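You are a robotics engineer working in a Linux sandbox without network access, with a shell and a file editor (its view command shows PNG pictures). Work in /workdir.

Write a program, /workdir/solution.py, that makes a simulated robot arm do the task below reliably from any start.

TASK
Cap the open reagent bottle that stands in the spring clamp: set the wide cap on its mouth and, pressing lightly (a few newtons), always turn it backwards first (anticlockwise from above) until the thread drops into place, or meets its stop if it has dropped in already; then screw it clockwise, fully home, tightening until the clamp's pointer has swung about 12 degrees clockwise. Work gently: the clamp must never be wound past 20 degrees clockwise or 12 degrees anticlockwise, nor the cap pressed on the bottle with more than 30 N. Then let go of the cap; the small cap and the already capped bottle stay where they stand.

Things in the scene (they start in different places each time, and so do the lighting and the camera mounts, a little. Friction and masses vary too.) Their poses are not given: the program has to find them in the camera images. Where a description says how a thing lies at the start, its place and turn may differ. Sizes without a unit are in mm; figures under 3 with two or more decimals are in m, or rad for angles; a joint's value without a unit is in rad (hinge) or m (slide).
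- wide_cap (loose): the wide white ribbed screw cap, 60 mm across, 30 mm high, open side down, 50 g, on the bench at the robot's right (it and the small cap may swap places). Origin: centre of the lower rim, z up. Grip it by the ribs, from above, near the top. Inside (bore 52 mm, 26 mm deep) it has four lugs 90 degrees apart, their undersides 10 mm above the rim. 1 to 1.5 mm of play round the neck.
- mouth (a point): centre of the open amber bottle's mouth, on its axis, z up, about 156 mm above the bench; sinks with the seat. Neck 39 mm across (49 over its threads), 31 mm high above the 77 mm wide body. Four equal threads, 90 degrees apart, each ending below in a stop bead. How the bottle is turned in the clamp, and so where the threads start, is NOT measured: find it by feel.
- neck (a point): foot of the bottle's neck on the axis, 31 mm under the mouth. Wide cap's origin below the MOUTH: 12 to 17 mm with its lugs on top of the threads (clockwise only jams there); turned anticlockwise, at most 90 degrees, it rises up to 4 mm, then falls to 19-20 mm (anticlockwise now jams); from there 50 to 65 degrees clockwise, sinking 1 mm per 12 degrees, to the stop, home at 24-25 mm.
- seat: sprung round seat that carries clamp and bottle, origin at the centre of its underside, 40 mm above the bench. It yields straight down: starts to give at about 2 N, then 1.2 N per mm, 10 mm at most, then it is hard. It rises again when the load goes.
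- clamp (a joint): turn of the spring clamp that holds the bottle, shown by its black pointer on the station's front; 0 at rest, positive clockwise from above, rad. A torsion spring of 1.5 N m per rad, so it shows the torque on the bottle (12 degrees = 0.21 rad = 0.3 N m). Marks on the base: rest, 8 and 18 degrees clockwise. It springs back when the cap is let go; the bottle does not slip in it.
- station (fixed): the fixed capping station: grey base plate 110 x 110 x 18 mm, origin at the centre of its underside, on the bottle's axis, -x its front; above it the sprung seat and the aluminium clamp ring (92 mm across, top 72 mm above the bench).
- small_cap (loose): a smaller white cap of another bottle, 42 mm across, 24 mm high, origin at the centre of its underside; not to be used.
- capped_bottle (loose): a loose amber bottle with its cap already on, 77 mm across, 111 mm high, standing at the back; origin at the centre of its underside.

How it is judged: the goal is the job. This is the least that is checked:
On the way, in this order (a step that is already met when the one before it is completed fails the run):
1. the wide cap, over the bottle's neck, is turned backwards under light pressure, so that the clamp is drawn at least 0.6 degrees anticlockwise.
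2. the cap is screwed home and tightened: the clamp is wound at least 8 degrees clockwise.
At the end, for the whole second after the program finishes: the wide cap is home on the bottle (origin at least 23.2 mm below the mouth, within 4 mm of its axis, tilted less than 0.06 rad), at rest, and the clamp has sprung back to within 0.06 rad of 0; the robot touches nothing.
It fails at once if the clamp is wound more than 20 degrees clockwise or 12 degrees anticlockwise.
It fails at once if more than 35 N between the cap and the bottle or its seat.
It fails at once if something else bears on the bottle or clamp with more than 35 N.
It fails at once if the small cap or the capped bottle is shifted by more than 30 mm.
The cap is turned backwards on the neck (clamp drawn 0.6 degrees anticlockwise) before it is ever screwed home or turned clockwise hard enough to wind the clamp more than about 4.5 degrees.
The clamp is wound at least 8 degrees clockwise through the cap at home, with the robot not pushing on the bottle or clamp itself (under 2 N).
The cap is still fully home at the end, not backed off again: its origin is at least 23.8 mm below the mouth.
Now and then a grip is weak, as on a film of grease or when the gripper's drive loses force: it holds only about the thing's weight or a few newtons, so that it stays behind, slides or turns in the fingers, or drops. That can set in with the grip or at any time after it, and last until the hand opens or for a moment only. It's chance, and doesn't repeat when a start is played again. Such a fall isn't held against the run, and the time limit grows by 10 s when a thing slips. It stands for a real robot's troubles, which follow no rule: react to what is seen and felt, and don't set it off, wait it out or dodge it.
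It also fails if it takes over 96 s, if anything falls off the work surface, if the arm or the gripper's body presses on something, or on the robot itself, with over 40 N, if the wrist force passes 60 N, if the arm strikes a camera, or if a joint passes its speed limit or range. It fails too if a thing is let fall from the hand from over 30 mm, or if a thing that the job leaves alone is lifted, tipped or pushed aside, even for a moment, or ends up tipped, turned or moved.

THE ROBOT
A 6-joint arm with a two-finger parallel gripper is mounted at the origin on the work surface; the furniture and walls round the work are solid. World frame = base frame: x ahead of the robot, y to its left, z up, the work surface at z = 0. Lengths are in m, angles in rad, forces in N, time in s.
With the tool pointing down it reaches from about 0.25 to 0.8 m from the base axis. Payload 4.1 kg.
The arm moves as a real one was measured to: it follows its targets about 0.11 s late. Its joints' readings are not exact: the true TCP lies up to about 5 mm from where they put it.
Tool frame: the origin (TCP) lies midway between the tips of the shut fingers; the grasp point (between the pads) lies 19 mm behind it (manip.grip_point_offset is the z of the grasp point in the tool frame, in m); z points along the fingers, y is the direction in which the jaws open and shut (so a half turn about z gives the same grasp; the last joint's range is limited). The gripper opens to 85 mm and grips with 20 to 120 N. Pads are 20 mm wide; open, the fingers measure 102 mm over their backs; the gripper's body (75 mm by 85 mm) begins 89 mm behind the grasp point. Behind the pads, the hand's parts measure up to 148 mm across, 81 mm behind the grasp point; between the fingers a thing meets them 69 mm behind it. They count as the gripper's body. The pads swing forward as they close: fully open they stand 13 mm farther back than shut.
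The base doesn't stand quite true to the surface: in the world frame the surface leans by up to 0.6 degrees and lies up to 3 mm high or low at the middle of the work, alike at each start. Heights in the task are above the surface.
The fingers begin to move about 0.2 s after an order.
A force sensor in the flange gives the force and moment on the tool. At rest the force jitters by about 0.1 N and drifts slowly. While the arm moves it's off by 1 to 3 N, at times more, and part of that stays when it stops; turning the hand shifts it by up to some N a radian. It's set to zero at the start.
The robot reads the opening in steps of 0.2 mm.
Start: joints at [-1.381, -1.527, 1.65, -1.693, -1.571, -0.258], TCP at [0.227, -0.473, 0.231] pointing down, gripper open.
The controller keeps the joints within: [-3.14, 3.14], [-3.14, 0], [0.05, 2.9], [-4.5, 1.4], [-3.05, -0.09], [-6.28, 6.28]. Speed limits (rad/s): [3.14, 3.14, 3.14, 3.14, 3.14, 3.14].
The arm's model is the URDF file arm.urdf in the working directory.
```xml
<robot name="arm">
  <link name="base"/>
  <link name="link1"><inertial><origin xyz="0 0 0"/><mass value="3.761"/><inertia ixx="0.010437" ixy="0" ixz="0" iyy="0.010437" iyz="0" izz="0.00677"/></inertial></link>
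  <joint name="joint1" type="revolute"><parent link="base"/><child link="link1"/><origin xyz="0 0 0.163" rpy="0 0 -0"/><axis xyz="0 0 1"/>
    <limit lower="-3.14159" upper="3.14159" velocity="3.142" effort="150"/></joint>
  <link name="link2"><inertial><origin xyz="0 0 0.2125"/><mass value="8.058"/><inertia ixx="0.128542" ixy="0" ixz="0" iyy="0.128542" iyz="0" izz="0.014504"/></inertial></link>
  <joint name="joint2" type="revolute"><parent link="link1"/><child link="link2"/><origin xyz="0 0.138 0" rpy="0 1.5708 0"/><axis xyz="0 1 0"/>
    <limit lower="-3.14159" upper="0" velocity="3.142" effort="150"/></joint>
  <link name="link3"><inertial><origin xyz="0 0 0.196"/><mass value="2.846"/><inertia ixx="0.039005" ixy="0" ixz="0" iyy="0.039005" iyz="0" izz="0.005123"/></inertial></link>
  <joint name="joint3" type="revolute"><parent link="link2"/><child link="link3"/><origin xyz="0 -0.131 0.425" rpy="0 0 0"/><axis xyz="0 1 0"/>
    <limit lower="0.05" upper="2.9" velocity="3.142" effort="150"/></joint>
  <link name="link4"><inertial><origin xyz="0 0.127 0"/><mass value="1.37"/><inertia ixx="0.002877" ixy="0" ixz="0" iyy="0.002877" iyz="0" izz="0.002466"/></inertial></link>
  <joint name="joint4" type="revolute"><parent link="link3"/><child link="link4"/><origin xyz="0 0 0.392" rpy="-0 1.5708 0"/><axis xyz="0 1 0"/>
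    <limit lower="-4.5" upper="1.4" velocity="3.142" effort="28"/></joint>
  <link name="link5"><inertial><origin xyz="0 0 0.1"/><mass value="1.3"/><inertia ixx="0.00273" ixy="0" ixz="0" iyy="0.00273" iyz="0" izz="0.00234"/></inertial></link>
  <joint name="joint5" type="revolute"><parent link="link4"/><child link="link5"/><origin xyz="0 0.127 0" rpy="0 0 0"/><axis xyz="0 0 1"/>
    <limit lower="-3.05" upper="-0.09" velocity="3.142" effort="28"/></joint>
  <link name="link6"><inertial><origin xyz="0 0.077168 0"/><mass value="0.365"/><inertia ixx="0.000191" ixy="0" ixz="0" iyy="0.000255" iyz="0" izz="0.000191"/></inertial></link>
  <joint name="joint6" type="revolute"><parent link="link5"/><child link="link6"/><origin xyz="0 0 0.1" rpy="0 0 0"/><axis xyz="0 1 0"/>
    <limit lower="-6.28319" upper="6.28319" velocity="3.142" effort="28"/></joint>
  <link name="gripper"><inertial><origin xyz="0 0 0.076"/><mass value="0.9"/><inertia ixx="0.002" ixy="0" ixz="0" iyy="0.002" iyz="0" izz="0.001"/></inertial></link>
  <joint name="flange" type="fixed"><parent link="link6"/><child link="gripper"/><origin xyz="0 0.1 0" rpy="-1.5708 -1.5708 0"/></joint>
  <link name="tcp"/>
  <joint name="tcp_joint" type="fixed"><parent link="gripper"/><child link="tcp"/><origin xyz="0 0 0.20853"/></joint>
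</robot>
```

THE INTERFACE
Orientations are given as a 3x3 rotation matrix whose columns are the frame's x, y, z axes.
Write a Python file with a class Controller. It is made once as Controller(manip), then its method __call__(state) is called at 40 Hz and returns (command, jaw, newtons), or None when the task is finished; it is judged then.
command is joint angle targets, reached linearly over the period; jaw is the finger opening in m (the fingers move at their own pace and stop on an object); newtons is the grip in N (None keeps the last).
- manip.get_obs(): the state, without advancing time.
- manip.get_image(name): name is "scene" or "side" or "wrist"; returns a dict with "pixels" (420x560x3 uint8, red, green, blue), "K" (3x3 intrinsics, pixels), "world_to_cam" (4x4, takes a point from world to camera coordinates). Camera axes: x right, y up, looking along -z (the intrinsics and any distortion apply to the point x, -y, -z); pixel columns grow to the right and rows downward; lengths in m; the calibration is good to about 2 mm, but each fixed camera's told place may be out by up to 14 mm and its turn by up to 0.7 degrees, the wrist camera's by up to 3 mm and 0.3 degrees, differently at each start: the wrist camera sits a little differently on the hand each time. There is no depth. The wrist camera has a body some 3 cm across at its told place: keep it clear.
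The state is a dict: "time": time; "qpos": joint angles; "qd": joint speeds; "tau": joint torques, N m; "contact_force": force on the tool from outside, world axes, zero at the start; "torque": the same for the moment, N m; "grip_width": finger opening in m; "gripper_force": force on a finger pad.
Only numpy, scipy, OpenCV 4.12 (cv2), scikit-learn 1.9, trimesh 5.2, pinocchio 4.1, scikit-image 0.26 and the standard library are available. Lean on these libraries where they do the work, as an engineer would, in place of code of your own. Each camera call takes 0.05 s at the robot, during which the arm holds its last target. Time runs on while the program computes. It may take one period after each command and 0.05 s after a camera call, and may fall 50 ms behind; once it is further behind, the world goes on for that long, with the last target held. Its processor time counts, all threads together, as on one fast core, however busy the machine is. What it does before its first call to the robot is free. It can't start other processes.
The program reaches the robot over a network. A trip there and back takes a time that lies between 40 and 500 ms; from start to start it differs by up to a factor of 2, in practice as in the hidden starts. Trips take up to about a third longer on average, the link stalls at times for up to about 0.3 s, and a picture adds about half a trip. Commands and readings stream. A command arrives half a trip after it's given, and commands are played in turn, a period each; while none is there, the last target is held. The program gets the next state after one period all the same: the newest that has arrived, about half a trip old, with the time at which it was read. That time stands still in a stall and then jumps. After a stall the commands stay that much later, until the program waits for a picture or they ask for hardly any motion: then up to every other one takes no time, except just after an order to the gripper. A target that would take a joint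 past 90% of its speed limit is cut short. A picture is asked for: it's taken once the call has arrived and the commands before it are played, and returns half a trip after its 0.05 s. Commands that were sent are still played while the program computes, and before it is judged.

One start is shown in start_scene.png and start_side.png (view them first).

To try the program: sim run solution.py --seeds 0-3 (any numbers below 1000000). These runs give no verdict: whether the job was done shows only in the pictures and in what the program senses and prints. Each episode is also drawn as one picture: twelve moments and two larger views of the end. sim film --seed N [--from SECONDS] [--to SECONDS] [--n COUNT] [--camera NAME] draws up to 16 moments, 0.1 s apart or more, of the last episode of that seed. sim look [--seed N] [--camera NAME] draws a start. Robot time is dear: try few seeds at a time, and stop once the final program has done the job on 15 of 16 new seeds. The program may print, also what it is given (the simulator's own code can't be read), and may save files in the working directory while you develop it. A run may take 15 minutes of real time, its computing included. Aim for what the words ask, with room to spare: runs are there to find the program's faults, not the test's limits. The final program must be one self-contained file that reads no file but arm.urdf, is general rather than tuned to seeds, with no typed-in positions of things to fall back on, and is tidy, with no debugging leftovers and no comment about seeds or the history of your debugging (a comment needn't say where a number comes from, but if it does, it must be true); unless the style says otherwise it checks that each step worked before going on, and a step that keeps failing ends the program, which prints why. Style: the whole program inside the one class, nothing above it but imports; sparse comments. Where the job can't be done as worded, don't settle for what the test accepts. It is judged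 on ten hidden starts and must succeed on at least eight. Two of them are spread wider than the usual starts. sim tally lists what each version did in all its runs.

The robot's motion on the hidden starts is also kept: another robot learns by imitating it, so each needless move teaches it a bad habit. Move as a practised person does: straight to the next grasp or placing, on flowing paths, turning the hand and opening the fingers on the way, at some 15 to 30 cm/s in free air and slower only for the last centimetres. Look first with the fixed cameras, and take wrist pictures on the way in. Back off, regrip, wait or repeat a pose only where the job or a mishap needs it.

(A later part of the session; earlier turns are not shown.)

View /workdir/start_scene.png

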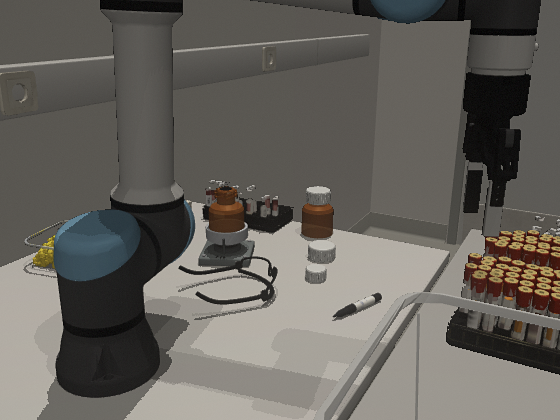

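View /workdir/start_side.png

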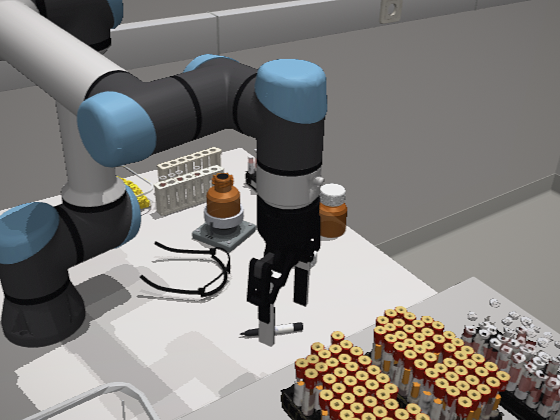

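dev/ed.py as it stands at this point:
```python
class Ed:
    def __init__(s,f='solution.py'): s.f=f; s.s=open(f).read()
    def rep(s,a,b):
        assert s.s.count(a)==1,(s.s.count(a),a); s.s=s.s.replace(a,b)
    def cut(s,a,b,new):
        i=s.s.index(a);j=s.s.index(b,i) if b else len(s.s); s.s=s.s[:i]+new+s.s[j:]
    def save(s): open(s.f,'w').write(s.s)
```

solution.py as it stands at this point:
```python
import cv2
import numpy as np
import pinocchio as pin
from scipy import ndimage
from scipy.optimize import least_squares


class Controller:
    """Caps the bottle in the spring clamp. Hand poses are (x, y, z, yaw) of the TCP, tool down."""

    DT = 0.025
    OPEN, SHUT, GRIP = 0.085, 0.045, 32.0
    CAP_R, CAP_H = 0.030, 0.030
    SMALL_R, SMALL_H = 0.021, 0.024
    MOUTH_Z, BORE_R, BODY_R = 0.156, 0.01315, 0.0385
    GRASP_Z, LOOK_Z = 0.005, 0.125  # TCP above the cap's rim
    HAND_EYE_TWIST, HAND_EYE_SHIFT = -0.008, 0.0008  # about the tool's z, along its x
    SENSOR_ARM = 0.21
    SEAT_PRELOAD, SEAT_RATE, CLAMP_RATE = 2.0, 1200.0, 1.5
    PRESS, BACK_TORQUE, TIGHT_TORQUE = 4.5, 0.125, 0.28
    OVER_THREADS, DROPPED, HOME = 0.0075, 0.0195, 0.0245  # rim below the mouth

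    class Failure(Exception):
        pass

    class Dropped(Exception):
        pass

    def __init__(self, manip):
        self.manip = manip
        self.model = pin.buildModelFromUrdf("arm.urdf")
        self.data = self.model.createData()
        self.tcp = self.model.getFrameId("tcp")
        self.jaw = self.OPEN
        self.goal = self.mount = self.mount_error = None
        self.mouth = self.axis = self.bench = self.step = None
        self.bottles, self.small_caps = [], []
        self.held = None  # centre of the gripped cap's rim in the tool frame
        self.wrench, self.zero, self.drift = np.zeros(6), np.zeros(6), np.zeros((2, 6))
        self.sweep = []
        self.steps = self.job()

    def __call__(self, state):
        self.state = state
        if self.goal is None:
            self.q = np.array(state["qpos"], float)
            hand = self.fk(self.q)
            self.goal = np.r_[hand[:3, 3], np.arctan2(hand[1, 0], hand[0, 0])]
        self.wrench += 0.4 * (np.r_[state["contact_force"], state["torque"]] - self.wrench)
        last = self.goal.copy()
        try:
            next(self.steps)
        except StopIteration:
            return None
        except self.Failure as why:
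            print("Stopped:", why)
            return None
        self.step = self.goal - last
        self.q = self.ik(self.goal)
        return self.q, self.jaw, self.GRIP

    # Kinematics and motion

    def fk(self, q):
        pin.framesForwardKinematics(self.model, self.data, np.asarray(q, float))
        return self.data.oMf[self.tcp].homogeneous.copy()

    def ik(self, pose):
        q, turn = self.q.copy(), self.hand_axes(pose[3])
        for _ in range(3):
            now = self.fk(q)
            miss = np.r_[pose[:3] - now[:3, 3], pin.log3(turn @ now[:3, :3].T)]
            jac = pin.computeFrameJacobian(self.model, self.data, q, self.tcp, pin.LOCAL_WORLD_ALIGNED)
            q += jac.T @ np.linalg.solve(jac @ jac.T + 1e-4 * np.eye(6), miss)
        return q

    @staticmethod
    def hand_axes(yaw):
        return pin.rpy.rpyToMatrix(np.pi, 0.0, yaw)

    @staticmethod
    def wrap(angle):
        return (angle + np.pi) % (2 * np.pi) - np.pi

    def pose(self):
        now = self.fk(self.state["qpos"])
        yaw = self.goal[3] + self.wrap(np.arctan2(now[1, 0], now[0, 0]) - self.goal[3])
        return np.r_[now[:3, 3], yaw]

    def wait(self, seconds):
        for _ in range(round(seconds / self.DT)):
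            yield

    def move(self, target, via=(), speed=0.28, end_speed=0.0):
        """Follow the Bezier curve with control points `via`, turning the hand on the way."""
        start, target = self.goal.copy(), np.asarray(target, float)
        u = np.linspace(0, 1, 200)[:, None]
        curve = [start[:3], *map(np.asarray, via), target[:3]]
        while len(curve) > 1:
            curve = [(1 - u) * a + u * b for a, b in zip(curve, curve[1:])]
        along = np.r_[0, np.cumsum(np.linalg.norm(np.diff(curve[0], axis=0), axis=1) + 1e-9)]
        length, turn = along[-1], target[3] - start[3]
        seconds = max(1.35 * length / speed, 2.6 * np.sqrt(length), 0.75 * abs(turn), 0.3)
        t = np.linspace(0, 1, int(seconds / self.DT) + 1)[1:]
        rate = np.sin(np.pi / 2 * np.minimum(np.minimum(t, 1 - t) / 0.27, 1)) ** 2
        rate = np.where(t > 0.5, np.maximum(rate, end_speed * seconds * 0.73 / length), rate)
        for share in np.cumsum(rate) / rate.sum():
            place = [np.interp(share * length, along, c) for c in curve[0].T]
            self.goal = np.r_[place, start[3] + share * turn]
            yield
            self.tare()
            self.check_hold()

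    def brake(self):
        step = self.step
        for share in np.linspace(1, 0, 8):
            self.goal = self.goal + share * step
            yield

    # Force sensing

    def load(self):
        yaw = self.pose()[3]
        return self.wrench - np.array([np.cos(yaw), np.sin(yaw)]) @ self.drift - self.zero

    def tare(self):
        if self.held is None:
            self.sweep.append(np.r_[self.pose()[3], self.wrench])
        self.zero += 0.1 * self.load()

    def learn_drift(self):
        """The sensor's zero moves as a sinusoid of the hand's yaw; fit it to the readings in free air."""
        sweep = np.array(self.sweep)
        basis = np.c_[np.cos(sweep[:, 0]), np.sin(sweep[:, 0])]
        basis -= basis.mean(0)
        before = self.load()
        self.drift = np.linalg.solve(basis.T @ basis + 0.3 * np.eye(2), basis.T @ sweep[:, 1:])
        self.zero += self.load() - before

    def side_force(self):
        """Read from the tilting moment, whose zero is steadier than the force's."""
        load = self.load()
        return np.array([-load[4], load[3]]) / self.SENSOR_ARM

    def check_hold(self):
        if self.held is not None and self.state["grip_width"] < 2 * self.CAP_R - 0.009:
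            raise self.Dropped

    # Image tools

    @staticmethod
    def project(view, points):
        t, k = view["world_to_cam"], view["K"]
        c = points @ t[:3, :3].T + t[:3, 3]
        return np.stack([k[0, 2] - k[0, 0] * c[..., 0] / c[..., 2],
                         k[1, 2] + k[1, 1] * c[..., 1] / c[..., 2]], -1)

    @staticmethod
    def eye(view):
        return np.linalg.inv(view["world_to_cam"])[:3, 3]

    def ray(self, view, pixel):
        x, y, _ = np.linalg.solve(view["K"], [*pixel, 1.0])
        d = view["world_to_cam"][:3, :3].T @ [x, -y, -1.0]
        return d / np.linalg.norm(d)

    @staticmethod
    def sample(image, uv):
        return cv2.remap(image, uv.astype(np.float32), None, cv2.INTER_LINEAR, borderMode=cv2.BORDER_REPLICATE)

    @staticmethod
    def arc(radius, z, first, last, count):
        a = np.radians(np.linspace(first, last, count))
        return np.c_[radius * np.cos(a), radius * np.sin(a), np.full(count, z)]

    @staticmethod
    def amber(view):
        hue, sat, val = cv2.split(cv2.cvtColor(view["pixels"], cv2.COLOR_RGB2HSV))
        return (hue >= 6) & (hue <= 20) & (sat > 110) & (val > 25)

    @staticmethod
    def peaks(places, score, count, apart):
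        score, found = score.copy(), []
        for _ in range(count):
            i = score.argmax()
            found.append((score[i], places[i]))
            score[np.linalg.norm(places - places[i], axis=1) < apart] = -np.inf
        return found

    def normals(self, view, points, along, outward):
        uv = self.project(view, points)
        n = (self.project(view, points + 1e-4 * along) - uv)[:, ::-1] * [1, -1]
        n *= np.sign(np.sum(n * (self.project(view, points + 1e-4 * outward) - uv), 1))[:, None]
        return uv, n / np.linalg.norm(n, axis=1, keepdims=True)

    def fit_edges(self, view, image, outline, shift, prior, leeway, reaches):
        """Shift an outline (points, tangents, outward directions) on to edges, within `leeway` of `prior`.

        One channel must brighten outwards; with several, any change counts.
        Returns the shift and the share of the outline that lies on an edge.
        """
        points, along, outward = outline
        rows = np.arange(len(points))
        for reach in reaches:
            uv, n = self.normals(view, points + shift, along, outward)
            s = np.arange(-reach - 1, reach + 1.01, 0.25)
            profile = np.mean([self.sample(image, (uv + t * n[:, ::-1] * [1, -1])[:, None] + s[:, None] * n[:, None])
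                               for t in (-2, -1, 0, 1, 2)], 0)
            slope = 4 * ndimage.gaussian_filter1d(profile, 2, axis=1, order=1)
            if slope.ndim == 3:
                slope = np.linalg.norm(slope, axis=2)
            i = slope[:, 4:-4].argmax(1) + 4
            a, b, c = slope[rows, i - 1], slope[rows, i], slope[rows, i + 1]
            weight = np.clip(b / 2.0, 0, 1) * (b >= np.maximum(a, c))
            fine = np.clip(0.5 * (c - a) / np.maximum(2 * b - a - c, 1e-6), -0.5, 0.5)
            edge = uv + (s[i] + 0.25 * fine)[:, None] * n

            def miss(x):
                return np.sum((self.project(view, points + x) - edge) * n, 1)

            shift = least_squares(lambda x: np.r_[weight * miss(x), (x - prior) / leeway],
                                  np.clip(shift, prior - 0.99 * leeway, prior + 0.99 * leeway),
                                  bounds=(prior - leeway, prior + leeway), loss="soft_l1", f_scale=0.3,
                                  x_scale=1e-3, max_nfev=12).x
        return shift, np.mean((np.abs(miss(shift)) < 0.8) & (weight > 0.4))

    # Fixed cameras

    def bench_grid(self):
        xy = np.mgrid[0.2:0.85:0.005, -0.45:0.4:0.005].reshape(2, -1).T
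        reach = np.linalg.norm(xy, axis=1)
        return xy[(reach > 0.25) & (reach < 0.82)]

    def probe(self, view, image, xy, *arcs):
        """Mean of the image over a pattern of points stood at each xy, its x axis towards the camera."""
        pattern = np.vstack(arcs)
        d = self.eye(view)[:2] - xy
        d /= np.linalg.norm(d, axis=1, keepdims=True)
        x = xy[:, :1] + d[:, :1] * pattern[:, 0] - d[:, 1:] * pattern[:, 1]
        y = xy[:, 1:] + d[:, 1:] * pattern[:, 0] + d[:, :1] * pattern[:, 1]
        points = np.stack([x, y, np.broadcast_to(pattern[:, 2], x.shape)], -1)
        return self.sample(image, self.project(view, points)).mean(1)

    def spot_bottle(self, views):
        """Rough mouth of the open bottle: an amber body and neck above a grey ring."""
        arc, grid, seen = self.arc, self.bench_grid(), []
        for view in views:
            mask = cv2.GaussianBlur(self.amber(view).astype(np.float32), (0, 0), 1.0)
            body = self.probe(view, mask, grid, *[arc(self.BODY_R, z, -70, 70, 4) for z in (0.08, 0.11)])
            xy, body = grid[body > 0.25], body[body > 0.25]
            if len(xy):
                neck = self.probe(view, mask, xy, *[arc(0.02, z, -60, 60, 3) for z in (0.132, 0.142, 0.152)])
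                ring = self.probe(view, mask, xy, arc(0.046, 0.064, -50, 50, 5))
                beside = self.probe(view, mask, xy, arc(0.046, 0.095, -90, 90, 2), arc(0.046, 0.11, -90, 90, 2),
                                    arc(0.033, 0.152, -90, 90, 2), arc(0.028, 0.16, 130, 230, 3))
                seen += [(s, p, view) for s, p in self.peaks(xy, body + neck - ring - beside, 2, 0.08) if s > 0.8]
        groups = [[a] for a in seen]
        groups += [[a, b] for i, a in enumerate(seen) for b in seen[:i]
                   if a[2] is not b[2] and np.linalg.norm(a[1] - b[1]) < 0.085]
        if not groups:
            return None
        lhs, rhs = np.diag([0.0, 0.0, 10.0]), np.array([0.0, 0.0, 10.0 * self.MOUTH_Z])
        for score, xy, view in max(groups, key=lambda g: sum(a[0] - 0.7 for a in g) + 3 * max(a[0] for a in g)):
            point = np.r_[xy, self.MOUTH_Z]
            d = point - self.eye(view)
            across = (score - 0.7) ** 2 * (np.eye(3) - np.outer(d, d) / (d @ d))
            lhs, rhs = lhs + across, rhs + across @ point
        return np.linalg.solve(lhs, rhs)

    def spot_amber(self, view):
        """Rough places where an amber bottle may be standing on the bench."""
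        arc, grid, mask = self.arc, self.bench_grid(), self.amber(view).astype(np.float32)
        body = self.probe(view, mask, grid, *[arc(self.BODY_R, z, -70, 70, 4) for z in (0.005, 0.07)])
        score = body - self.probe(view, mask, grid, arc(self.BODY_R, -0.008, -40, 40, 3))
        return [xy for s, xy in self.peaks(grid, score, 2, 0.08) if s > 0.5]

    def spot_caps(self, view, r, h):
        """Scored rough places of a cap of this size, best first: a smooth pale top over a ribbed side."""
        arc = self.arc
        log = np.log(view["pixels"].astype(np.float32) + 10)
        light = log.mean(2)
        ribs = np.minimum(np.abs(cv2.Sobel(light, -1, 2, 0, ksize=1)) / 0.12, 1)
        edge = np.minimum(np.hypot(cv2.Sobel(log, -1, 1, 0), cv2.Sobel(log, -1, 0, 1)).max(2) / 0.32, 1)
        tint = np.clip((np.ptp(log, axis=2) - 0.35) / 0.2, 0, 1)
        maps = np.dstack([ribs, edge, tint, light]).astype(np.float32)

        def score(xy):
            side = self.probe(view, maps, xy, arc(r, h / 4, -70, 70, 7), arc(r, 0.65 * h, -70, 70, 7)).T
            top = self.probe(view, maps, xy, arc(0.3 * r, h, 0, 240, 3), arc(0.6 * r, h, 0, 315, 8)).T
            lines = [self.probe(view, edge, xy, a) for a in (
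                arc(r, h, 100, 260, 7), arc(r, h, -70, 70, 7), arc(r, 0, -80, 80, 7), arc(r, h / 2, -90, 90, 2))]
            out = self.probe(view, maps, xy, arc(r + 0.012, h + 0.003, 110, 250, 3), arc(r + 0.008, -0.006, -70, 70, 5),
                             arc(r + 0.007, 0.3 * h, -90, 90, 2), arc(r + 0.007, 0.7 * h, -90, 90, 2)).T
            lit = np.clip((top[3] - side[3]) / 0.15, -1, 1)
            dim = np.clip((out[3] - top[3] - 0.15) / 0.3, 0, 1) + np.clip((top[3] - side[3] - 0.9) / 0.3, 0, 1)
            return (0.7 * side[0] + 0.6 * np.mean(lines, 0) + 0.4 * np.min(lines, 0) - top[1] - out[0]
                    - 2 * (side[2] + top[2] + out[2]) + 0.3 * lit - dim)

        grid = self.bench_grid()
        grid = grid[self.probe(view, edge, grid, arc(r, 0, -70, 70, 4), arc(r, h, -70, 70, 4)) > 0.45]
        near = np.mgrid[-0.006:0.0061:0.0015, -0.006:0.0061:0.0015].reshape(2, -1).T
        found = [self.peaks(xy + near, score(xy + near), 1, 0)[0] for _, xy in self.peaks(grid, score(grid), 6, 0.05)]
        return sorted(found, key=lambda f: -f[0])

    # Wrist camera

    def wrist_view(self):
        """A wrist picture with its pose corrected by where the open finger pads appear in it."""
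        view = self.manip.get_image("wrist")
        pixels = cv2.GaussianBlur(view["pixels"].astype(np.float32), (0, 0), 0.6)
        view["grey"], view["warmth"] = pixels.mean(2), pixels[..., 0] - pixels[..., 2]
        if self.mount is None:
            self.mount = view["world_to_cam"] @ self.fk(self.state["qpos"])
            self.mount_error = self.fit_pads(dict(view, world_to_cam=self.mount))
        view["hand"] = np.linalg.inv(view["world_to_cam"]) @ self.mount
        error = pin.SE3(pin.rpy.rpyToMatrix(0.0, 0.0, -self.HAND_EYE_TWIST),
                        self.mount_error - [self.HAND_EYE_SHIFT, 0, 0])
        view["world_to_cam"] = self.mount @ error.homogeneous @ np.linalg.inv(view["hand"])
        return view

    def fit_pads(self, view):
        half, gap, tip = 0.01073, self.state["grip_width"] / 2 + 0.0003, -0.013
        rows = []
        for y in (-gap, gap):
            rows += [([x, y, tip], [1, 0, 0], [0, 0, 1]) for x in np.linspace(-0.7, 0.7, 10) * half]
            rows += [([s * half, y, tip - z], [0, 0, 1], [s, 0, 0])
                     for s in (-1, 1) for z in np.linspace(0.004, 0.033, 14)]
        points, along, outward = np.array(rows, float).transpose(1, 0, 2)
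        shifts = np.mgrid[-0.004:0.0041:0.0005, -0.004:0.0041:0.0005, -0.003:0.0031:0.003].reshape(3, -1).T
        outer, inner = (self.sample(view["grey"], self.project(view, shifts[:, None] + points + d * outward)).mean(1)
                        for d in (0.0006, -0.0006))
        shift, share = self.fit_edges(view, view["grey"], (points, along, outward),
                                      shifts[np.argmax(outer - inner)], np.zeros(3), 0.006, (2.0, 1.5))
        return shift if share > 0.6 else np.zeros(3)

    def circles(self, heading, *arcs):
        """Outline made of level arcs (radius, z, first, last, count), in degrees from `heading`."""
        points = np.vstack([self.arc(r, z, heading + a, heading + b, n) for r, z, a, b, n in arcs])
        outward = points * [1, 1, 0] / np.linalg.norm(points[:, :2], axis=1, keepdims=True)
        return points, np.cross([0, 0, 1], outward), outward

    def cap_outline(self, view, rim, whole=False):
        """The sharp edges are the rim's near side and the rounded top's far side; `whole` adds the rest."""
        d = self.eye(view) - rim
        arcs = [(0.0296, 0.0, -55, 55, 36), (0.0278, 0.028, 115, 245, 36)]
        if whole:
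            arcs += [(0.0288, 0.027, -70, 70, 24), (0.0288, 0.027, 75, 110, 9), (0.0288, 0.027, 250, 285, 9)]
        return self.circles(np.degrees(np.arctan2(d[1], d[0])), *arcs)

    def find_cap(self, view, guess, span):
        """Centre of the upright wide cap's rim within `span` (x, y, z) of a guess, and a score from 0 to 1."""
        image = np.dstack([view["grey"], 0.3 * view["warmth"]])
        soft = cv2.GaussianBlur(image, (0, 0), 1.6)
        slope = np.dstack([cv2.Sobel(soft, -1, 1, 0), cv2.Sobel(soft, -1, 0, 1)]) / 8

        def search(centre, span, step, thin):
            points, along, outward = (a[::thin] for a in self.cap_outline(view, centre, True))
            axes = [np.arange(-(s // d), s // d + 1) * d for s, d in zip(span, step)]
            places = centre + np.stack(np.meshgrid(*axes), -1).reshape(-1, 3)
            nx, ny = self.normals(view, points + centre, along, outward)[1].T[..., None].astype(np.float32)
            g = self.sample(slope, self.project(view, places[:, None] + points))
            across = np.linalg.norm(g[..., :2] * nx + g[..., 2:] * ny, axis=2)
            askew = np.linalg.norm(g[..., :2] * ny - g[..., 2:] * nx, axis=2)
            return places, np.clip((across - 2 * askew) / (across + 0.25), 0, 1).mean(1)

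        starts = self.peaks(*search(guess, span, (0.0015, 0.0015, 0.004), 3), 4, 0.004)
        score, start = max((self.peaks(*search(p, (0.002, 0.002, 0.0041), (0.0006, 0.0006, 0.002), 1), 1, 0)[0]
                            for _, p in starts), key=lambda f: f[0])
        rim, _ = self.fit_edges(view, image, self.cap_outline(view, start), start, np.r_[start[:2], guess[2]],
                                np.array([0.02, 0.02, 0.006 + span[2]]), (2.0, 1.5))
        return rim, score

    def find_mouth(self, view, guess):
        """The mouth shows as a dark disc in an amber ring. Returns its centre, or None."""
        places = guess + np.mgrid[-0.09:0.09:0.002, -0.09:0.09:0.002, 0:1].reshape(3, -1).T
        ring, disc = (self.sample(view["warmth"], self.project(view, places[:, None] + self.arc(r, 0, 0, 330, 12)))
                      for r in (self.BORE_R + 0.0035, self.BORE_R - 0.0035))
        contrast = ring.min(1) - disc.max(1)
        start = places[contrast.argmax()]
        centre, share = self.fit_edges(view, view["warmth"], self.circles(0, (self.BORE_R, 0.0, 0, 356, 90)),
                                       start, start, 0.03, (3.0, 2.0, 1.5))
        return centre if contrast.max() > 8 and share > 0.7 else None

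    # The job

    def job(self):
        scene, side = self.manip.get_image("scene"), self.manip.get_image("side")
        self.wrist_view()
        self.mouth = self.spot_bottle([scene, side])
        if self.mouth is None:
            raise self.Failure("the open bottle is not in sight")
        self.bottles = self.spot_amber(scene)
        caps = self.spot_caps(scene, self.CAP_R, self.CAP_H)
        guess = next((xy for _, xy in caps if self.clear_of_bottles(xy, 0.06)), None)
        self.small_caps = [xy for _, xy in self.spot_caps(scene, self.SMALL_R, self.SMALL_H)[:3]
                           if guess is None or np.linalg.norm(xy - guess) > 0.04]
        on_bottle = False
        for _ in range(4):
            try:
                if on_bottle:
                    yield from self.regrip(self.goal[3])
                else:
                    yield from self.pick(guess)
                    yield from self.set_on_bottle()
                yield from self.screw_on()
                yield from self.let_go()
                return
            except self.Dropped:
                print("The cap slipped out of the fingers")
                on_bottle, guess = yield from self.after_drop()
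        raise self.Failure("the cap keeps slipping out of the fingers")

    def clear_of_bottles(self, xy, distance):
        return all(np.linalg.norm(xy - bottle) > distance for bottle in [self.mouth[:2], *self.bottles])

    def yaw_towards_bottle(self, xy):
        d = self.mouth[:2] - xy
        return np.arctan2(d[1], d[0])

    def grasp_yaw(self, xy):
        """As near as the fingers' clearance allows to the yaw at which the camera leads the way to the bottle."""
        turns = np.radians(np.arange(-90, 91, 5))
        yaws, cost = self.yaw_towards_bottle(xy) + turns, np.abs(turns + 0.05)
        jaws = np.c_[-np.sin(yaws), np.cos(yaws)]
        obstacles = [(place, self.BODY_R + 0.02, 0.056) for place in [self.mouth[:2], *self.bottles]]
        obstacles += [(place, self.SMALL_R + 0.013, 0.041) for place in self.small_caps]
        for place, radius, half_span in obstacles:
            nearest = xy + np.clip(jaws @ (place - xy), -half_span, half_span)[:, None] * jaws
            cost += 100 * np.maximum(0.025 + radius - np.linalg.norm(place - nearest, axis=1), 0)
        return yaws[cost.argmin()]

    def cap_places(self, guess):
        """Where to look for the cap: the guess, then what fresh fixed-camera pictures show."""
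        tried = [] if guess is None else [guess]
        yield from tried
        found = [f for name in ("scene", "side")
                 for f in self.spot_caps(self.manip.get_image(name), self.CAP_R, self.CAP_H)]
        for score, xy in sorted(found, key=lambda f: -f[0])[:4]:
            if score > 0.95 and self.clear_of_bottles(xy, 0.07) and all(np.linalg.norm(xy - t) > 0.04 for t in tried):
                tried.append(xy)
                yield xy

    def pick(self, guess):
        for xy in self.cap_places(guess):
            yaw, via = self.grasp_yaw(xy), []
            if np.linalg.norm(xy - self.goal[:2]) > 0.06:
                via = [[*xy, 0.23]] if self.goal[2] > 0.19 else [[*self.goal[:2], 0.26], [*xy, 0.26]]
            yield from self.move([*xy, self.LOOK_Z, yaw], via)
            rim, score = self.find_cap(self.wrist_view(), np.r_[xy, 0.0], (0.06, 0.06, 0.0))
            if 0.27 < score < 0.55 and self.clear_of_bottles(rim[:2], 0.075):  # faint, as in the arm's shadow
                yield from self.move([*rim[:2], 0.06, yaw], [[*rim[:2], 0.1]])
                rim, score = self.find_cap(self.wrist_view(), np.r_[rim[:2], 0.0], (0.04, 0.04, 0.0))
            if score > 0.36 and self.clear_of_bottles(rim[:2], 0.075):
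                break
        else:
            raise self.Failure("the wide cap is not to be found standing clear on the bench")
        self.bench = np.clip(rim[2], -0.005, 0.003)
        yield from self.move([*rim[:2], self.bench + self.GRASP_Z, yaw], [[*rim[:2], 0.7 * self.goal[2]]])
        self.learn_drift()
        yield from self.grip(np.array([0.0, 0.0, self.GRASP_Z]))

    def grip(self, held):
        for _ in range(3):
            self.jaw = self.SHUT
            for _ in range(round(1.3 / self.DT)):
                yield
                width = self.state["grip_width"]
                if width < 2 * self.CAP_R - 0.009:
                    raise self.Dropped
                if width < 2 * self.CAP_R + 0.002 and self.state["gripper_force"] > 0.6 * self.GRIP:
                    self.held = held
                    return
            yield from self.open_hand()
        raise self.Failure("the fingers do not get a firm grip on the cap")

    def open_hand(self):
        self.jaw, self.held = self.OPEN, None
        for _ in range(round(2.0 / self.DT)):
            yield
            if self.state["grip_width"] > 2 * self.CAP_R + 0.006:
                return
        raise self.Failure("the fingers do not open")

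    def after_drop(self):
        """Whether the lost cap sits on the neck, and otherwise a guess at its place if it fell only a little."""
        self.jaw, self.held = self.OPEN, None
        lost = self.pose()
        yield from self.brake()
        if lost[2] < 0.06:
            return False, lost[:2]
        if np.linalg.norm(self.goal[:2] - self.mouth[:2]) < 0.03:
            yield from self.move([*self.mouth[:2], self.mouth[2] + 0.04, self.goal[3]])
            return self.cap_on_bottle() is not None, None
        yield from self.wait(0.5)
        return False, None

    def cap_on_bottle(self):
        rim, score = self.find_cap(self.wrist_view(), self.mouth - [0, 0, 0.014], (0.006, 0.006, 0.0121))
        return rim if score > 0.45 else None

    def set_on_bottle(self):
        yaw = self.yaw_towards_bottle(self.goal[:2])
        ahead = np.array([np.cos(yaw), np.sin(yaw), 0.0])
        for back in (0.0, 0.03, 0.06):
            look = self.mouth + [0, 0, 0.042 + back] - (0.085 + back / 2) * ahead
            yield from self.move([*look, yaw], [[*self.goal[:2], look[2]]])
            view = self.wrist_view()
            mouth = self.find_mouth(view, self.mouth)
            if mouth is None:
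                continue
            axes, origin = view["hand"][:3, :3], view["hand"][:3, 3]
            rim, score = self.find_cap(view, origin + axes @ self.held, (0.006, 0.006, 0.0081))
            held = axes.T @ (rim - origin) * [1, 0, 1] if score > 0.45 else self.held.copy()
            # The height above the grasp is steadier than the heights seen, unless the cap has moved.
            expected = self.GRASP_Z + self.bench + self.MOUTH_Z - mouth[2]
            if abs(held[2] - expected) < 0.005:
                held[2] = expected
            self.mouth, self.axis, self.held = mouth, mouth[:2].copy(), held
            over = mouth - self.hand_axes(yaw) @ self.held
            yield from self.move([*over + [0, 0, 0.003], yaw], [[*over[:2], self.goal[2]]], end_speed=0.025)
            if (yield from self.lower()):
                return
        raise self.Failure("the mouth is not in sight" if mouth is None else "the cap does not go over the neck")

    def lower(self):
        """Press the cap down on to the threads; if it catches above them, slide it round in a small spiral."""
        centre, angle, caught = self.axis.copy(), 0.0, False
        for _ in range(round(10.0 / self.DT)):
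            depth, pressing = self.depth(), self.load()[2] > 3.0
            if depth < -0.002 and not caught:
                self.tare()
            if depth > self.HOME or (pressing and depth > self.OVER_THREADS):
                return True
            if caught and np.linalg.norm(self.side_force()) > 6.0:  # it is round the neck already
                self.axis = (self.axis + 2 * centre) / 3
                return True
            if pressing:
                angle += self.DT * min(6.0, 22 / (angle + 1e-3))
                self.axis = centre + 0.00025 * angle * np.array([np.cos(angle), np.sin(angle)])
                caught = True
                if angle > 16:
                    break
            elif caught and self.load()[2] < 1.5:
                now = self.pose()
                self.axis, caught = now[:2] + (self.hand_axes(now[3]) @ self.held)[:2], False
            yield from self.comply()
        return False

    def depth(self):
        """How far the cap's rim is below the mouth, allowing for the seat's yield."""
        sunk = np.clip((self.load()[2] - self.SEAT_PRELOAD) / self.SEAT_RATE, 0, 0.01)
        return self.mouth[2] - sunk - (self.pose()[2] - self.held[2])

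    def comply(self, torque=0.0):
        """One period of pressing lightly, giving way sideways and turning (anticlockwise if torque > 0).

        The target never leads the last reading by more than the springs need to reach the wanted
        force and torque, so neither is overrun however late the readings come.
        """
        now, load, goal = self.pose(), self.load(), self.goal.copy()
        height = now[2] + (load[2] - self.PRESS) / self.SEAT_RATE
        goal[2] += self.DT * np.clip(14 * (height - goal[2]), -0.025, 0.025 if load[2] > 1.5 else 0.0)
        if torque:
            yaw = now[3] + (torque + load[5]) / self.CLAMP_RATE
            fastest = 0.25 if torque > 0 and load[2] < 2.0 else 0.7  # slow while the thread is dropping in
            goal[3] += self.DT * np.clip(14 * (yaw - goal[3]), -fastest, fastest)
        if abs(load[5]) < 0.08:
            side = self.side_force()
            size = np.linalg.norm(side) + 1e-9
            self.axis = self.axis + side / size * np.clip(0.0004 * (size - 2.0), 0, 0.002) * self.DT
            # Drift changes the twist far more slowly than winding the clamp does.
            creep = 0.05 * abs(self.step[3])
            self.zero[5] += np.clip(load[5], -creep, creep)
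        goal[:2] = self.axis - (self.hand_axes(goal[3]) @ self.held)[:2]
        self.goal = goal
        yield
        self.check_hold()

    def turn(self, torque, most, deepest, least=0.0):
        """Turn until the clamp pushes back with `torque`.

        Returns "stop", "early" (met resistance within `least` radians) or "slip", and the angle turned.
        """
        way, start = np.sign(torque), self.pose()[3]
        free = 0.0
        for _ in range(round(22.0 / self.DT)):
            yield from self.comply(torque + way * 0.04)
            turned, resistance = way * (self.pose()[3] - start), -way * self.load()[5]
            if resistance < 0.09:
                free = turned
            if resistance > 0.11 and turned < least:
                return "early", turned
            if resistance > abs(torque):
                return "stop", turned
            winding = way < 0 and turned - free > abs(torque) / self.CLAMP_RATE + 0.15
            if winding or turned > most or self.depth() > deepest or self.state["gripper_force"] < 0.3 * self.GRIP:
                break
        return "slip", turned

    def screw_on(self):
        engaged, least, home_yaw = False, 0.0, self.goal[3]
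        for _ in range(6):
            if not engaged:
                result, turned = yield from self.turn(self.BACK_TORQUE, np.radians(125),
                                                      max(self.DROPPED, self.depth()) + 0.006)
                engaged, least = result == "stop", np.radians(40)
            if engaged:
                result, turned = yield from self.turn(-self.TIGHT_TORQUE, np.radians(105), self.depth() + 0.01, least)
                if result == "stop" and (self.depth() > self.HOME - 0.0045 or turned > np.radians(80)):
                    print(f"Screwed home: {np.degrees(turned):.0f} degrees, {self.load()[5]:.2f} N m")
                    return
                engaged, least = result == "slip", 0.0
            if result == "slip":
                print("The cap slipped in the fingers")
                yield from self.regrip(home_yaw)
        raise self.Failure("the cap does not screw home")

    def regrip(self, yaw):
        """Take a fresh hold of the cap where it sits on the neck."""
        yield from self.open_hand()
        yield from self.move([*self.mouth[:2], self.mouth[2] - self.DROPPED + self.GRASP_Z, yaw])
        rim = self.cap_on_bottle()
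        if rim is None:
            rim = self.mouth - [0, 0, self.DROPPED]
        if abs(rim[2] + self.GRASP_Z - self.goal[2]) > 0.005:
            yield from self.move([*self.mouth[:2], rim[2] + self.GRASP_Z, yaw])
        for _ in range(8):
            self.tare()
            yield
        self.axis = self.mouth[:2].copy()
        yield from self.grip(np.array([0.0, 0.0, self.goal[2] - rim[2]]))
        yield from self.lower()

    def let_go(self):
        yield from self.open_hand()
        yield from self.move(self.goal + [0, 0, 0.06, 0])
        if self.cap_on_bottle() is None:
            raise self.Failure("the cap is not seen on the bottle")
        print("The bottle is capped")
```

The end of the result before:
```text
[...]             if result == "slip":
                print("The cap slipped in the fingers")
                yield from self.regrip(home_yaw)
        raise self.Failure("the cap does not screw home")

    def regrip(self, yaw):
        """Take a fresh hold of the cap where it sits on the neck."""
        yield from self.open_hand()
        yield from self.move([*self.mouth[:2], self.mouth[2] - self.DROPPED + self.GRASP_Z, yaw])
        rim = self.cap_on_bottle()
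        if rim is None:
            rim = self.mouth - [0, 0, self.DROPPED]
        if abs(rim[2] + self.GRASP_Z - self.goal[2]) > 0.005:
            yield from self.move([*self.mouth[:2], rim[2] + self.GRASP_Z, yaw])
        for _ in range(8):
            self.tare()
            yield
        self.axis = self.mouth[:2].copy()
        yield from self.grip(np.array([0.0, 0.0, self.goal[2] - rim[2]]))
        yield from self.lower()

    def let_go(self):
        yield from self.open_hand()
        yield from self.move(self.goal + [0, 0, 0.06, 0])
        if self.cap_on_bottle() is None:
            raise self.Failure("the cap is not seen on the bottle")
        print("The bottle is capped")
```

```bash
cd /workdir; cat > dev/e1.py <<'E'
from ed import Ed
e=Ed()
e.cut("    def ray(self","    @staticmethod\n    def sample","")
e.rep("            if resistance > abs(torque):\n","            if resistance > abs(torque) and (way < 0 or self.load()[2] > 2.5):\n")
e.rep("np.mgrid[-0.004:0.0041:0.0005, -0.004:0.0041:0.0005,","np.mgrid[-0.005:0.0051:0.0005, -0.005:0.0051:0.0005,")
e.rep("round(1.3 / self.DT)","round(1.6 / self.DT)")
e.rep("via=(), speed=0.28, end_speed","via=(), end_speed");e.rep("1.35 * length / speed","1.35 * length / self.SPEED");e.rep("    DT = 0.025\n","    DT, SPEED = 0.025, 0.28\n")
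e.save()
E
python dev/e1.py; python -m pyflakes solution.py 2>/dev/null; sim run solution.py --seeds 200-207 | grep -v -e printed
```

```text
seed 200: ran (20.52 s, 0.28 s of it while the program computed)
  peaks (forces smoothed over 0.04 s; joint_speed as a share of its limit): {'wrist_N': 9.99, 'joint_speed': 0.39}
    Screwed home: 87 degrees, 0.28 N m
    The bottle is capped
seed 201: ran (15.9 s, 0.22 s of it while the program computed)
  peaks (forces smoothed over 0.04 s; joint_speed as a share of its limit): {'wrist_N': 10.5, 'joint_speed': 0.44}
    Screwed home: 87 degrees, 0.29 N m
    The bottle is capped
seed 202: ran (19.13 s, 0.23 s of it while the program computed)
  peaks (forces smoothed over 0.04 s; joint_speed as a share of its limit): {'wrist_N': 9.99, 'joint_speed': 0.47}
    Screwed home: 85 degrees, 0.29 N m
    The bottle is capped
seed 203: ran (20.26 s, 0.27 s of it while the program computed)
  peaks (forces smoothed over 0.04 s; joint_speed as a share of its limit): {'wrist_N': 11.28, 'joint_speed': 0.4}
    Screwed home: 86 degrees, 0.29 N m
    The bottle is capped
seed 204: ran (17.02 s, 0.28 s of it while the program computed)
  peaks (forces smoothed over 0.04 s; joint_speed as a share of its limit): {'wrist_N': 10.15, 'joint_speed': 0.45}
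    Screwed home: 85 degrees, 0.29 N m
    The bottle is capped
seed 205: ran (20.1 s, 0.28 s of it while the program computed)
  peaks (forces smoothed over 0.04 s; joint_speed as a share of its limit): {'wrist_N': 10.28, 'joint_speed': 0.7}
    Screwed home: 84 degrees, 0.29 N m
    The bottle is capped
seed 206: ran (22.37 s, 0.25 s of it while the program computed)
  peaks (forces smoothed over 0.04 s; joint_speed as a share of its limit): {'wrist_N': 12.18, 'joint_speed': 0.35}
    The cap slipped in the fingers
    Screwed home: 86 degrees, 0.28 N m
    The bottle is capped
seed 207: ran (20.81 s, 0.29 s of it while the program computed)
  peaks (forces smoothed over 0.04 s; joint_speed as a share of its limit): {'wrist_N': 9.7, 'joint_speed': 0.44}
    The cap slipped in the fingers
    Screwed home: 86 degrees, 0.28 N m
    The bottle is capped
seed 200 drawn, picture: /workdir/pics/film_69_200.png
seed 201 drawn, picture: /workdir/pics/film_69_201.png
seed 202 drawn, picture: /workdir/pics/film_69_202.png
seed 203 drawn, picture: /workdir/pics/film_69_203.png
seed 204 drawn, picture: /workdir/pics/film_69_204.png
seed 205 drawn, picture: /workdir/pics/film_69_205.png
seed 206 drawn, picture: /workdir/pics/film_69_206.png
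seed 207 drawn, picture: /workdir/pics/film_69_207.png
8 run
```

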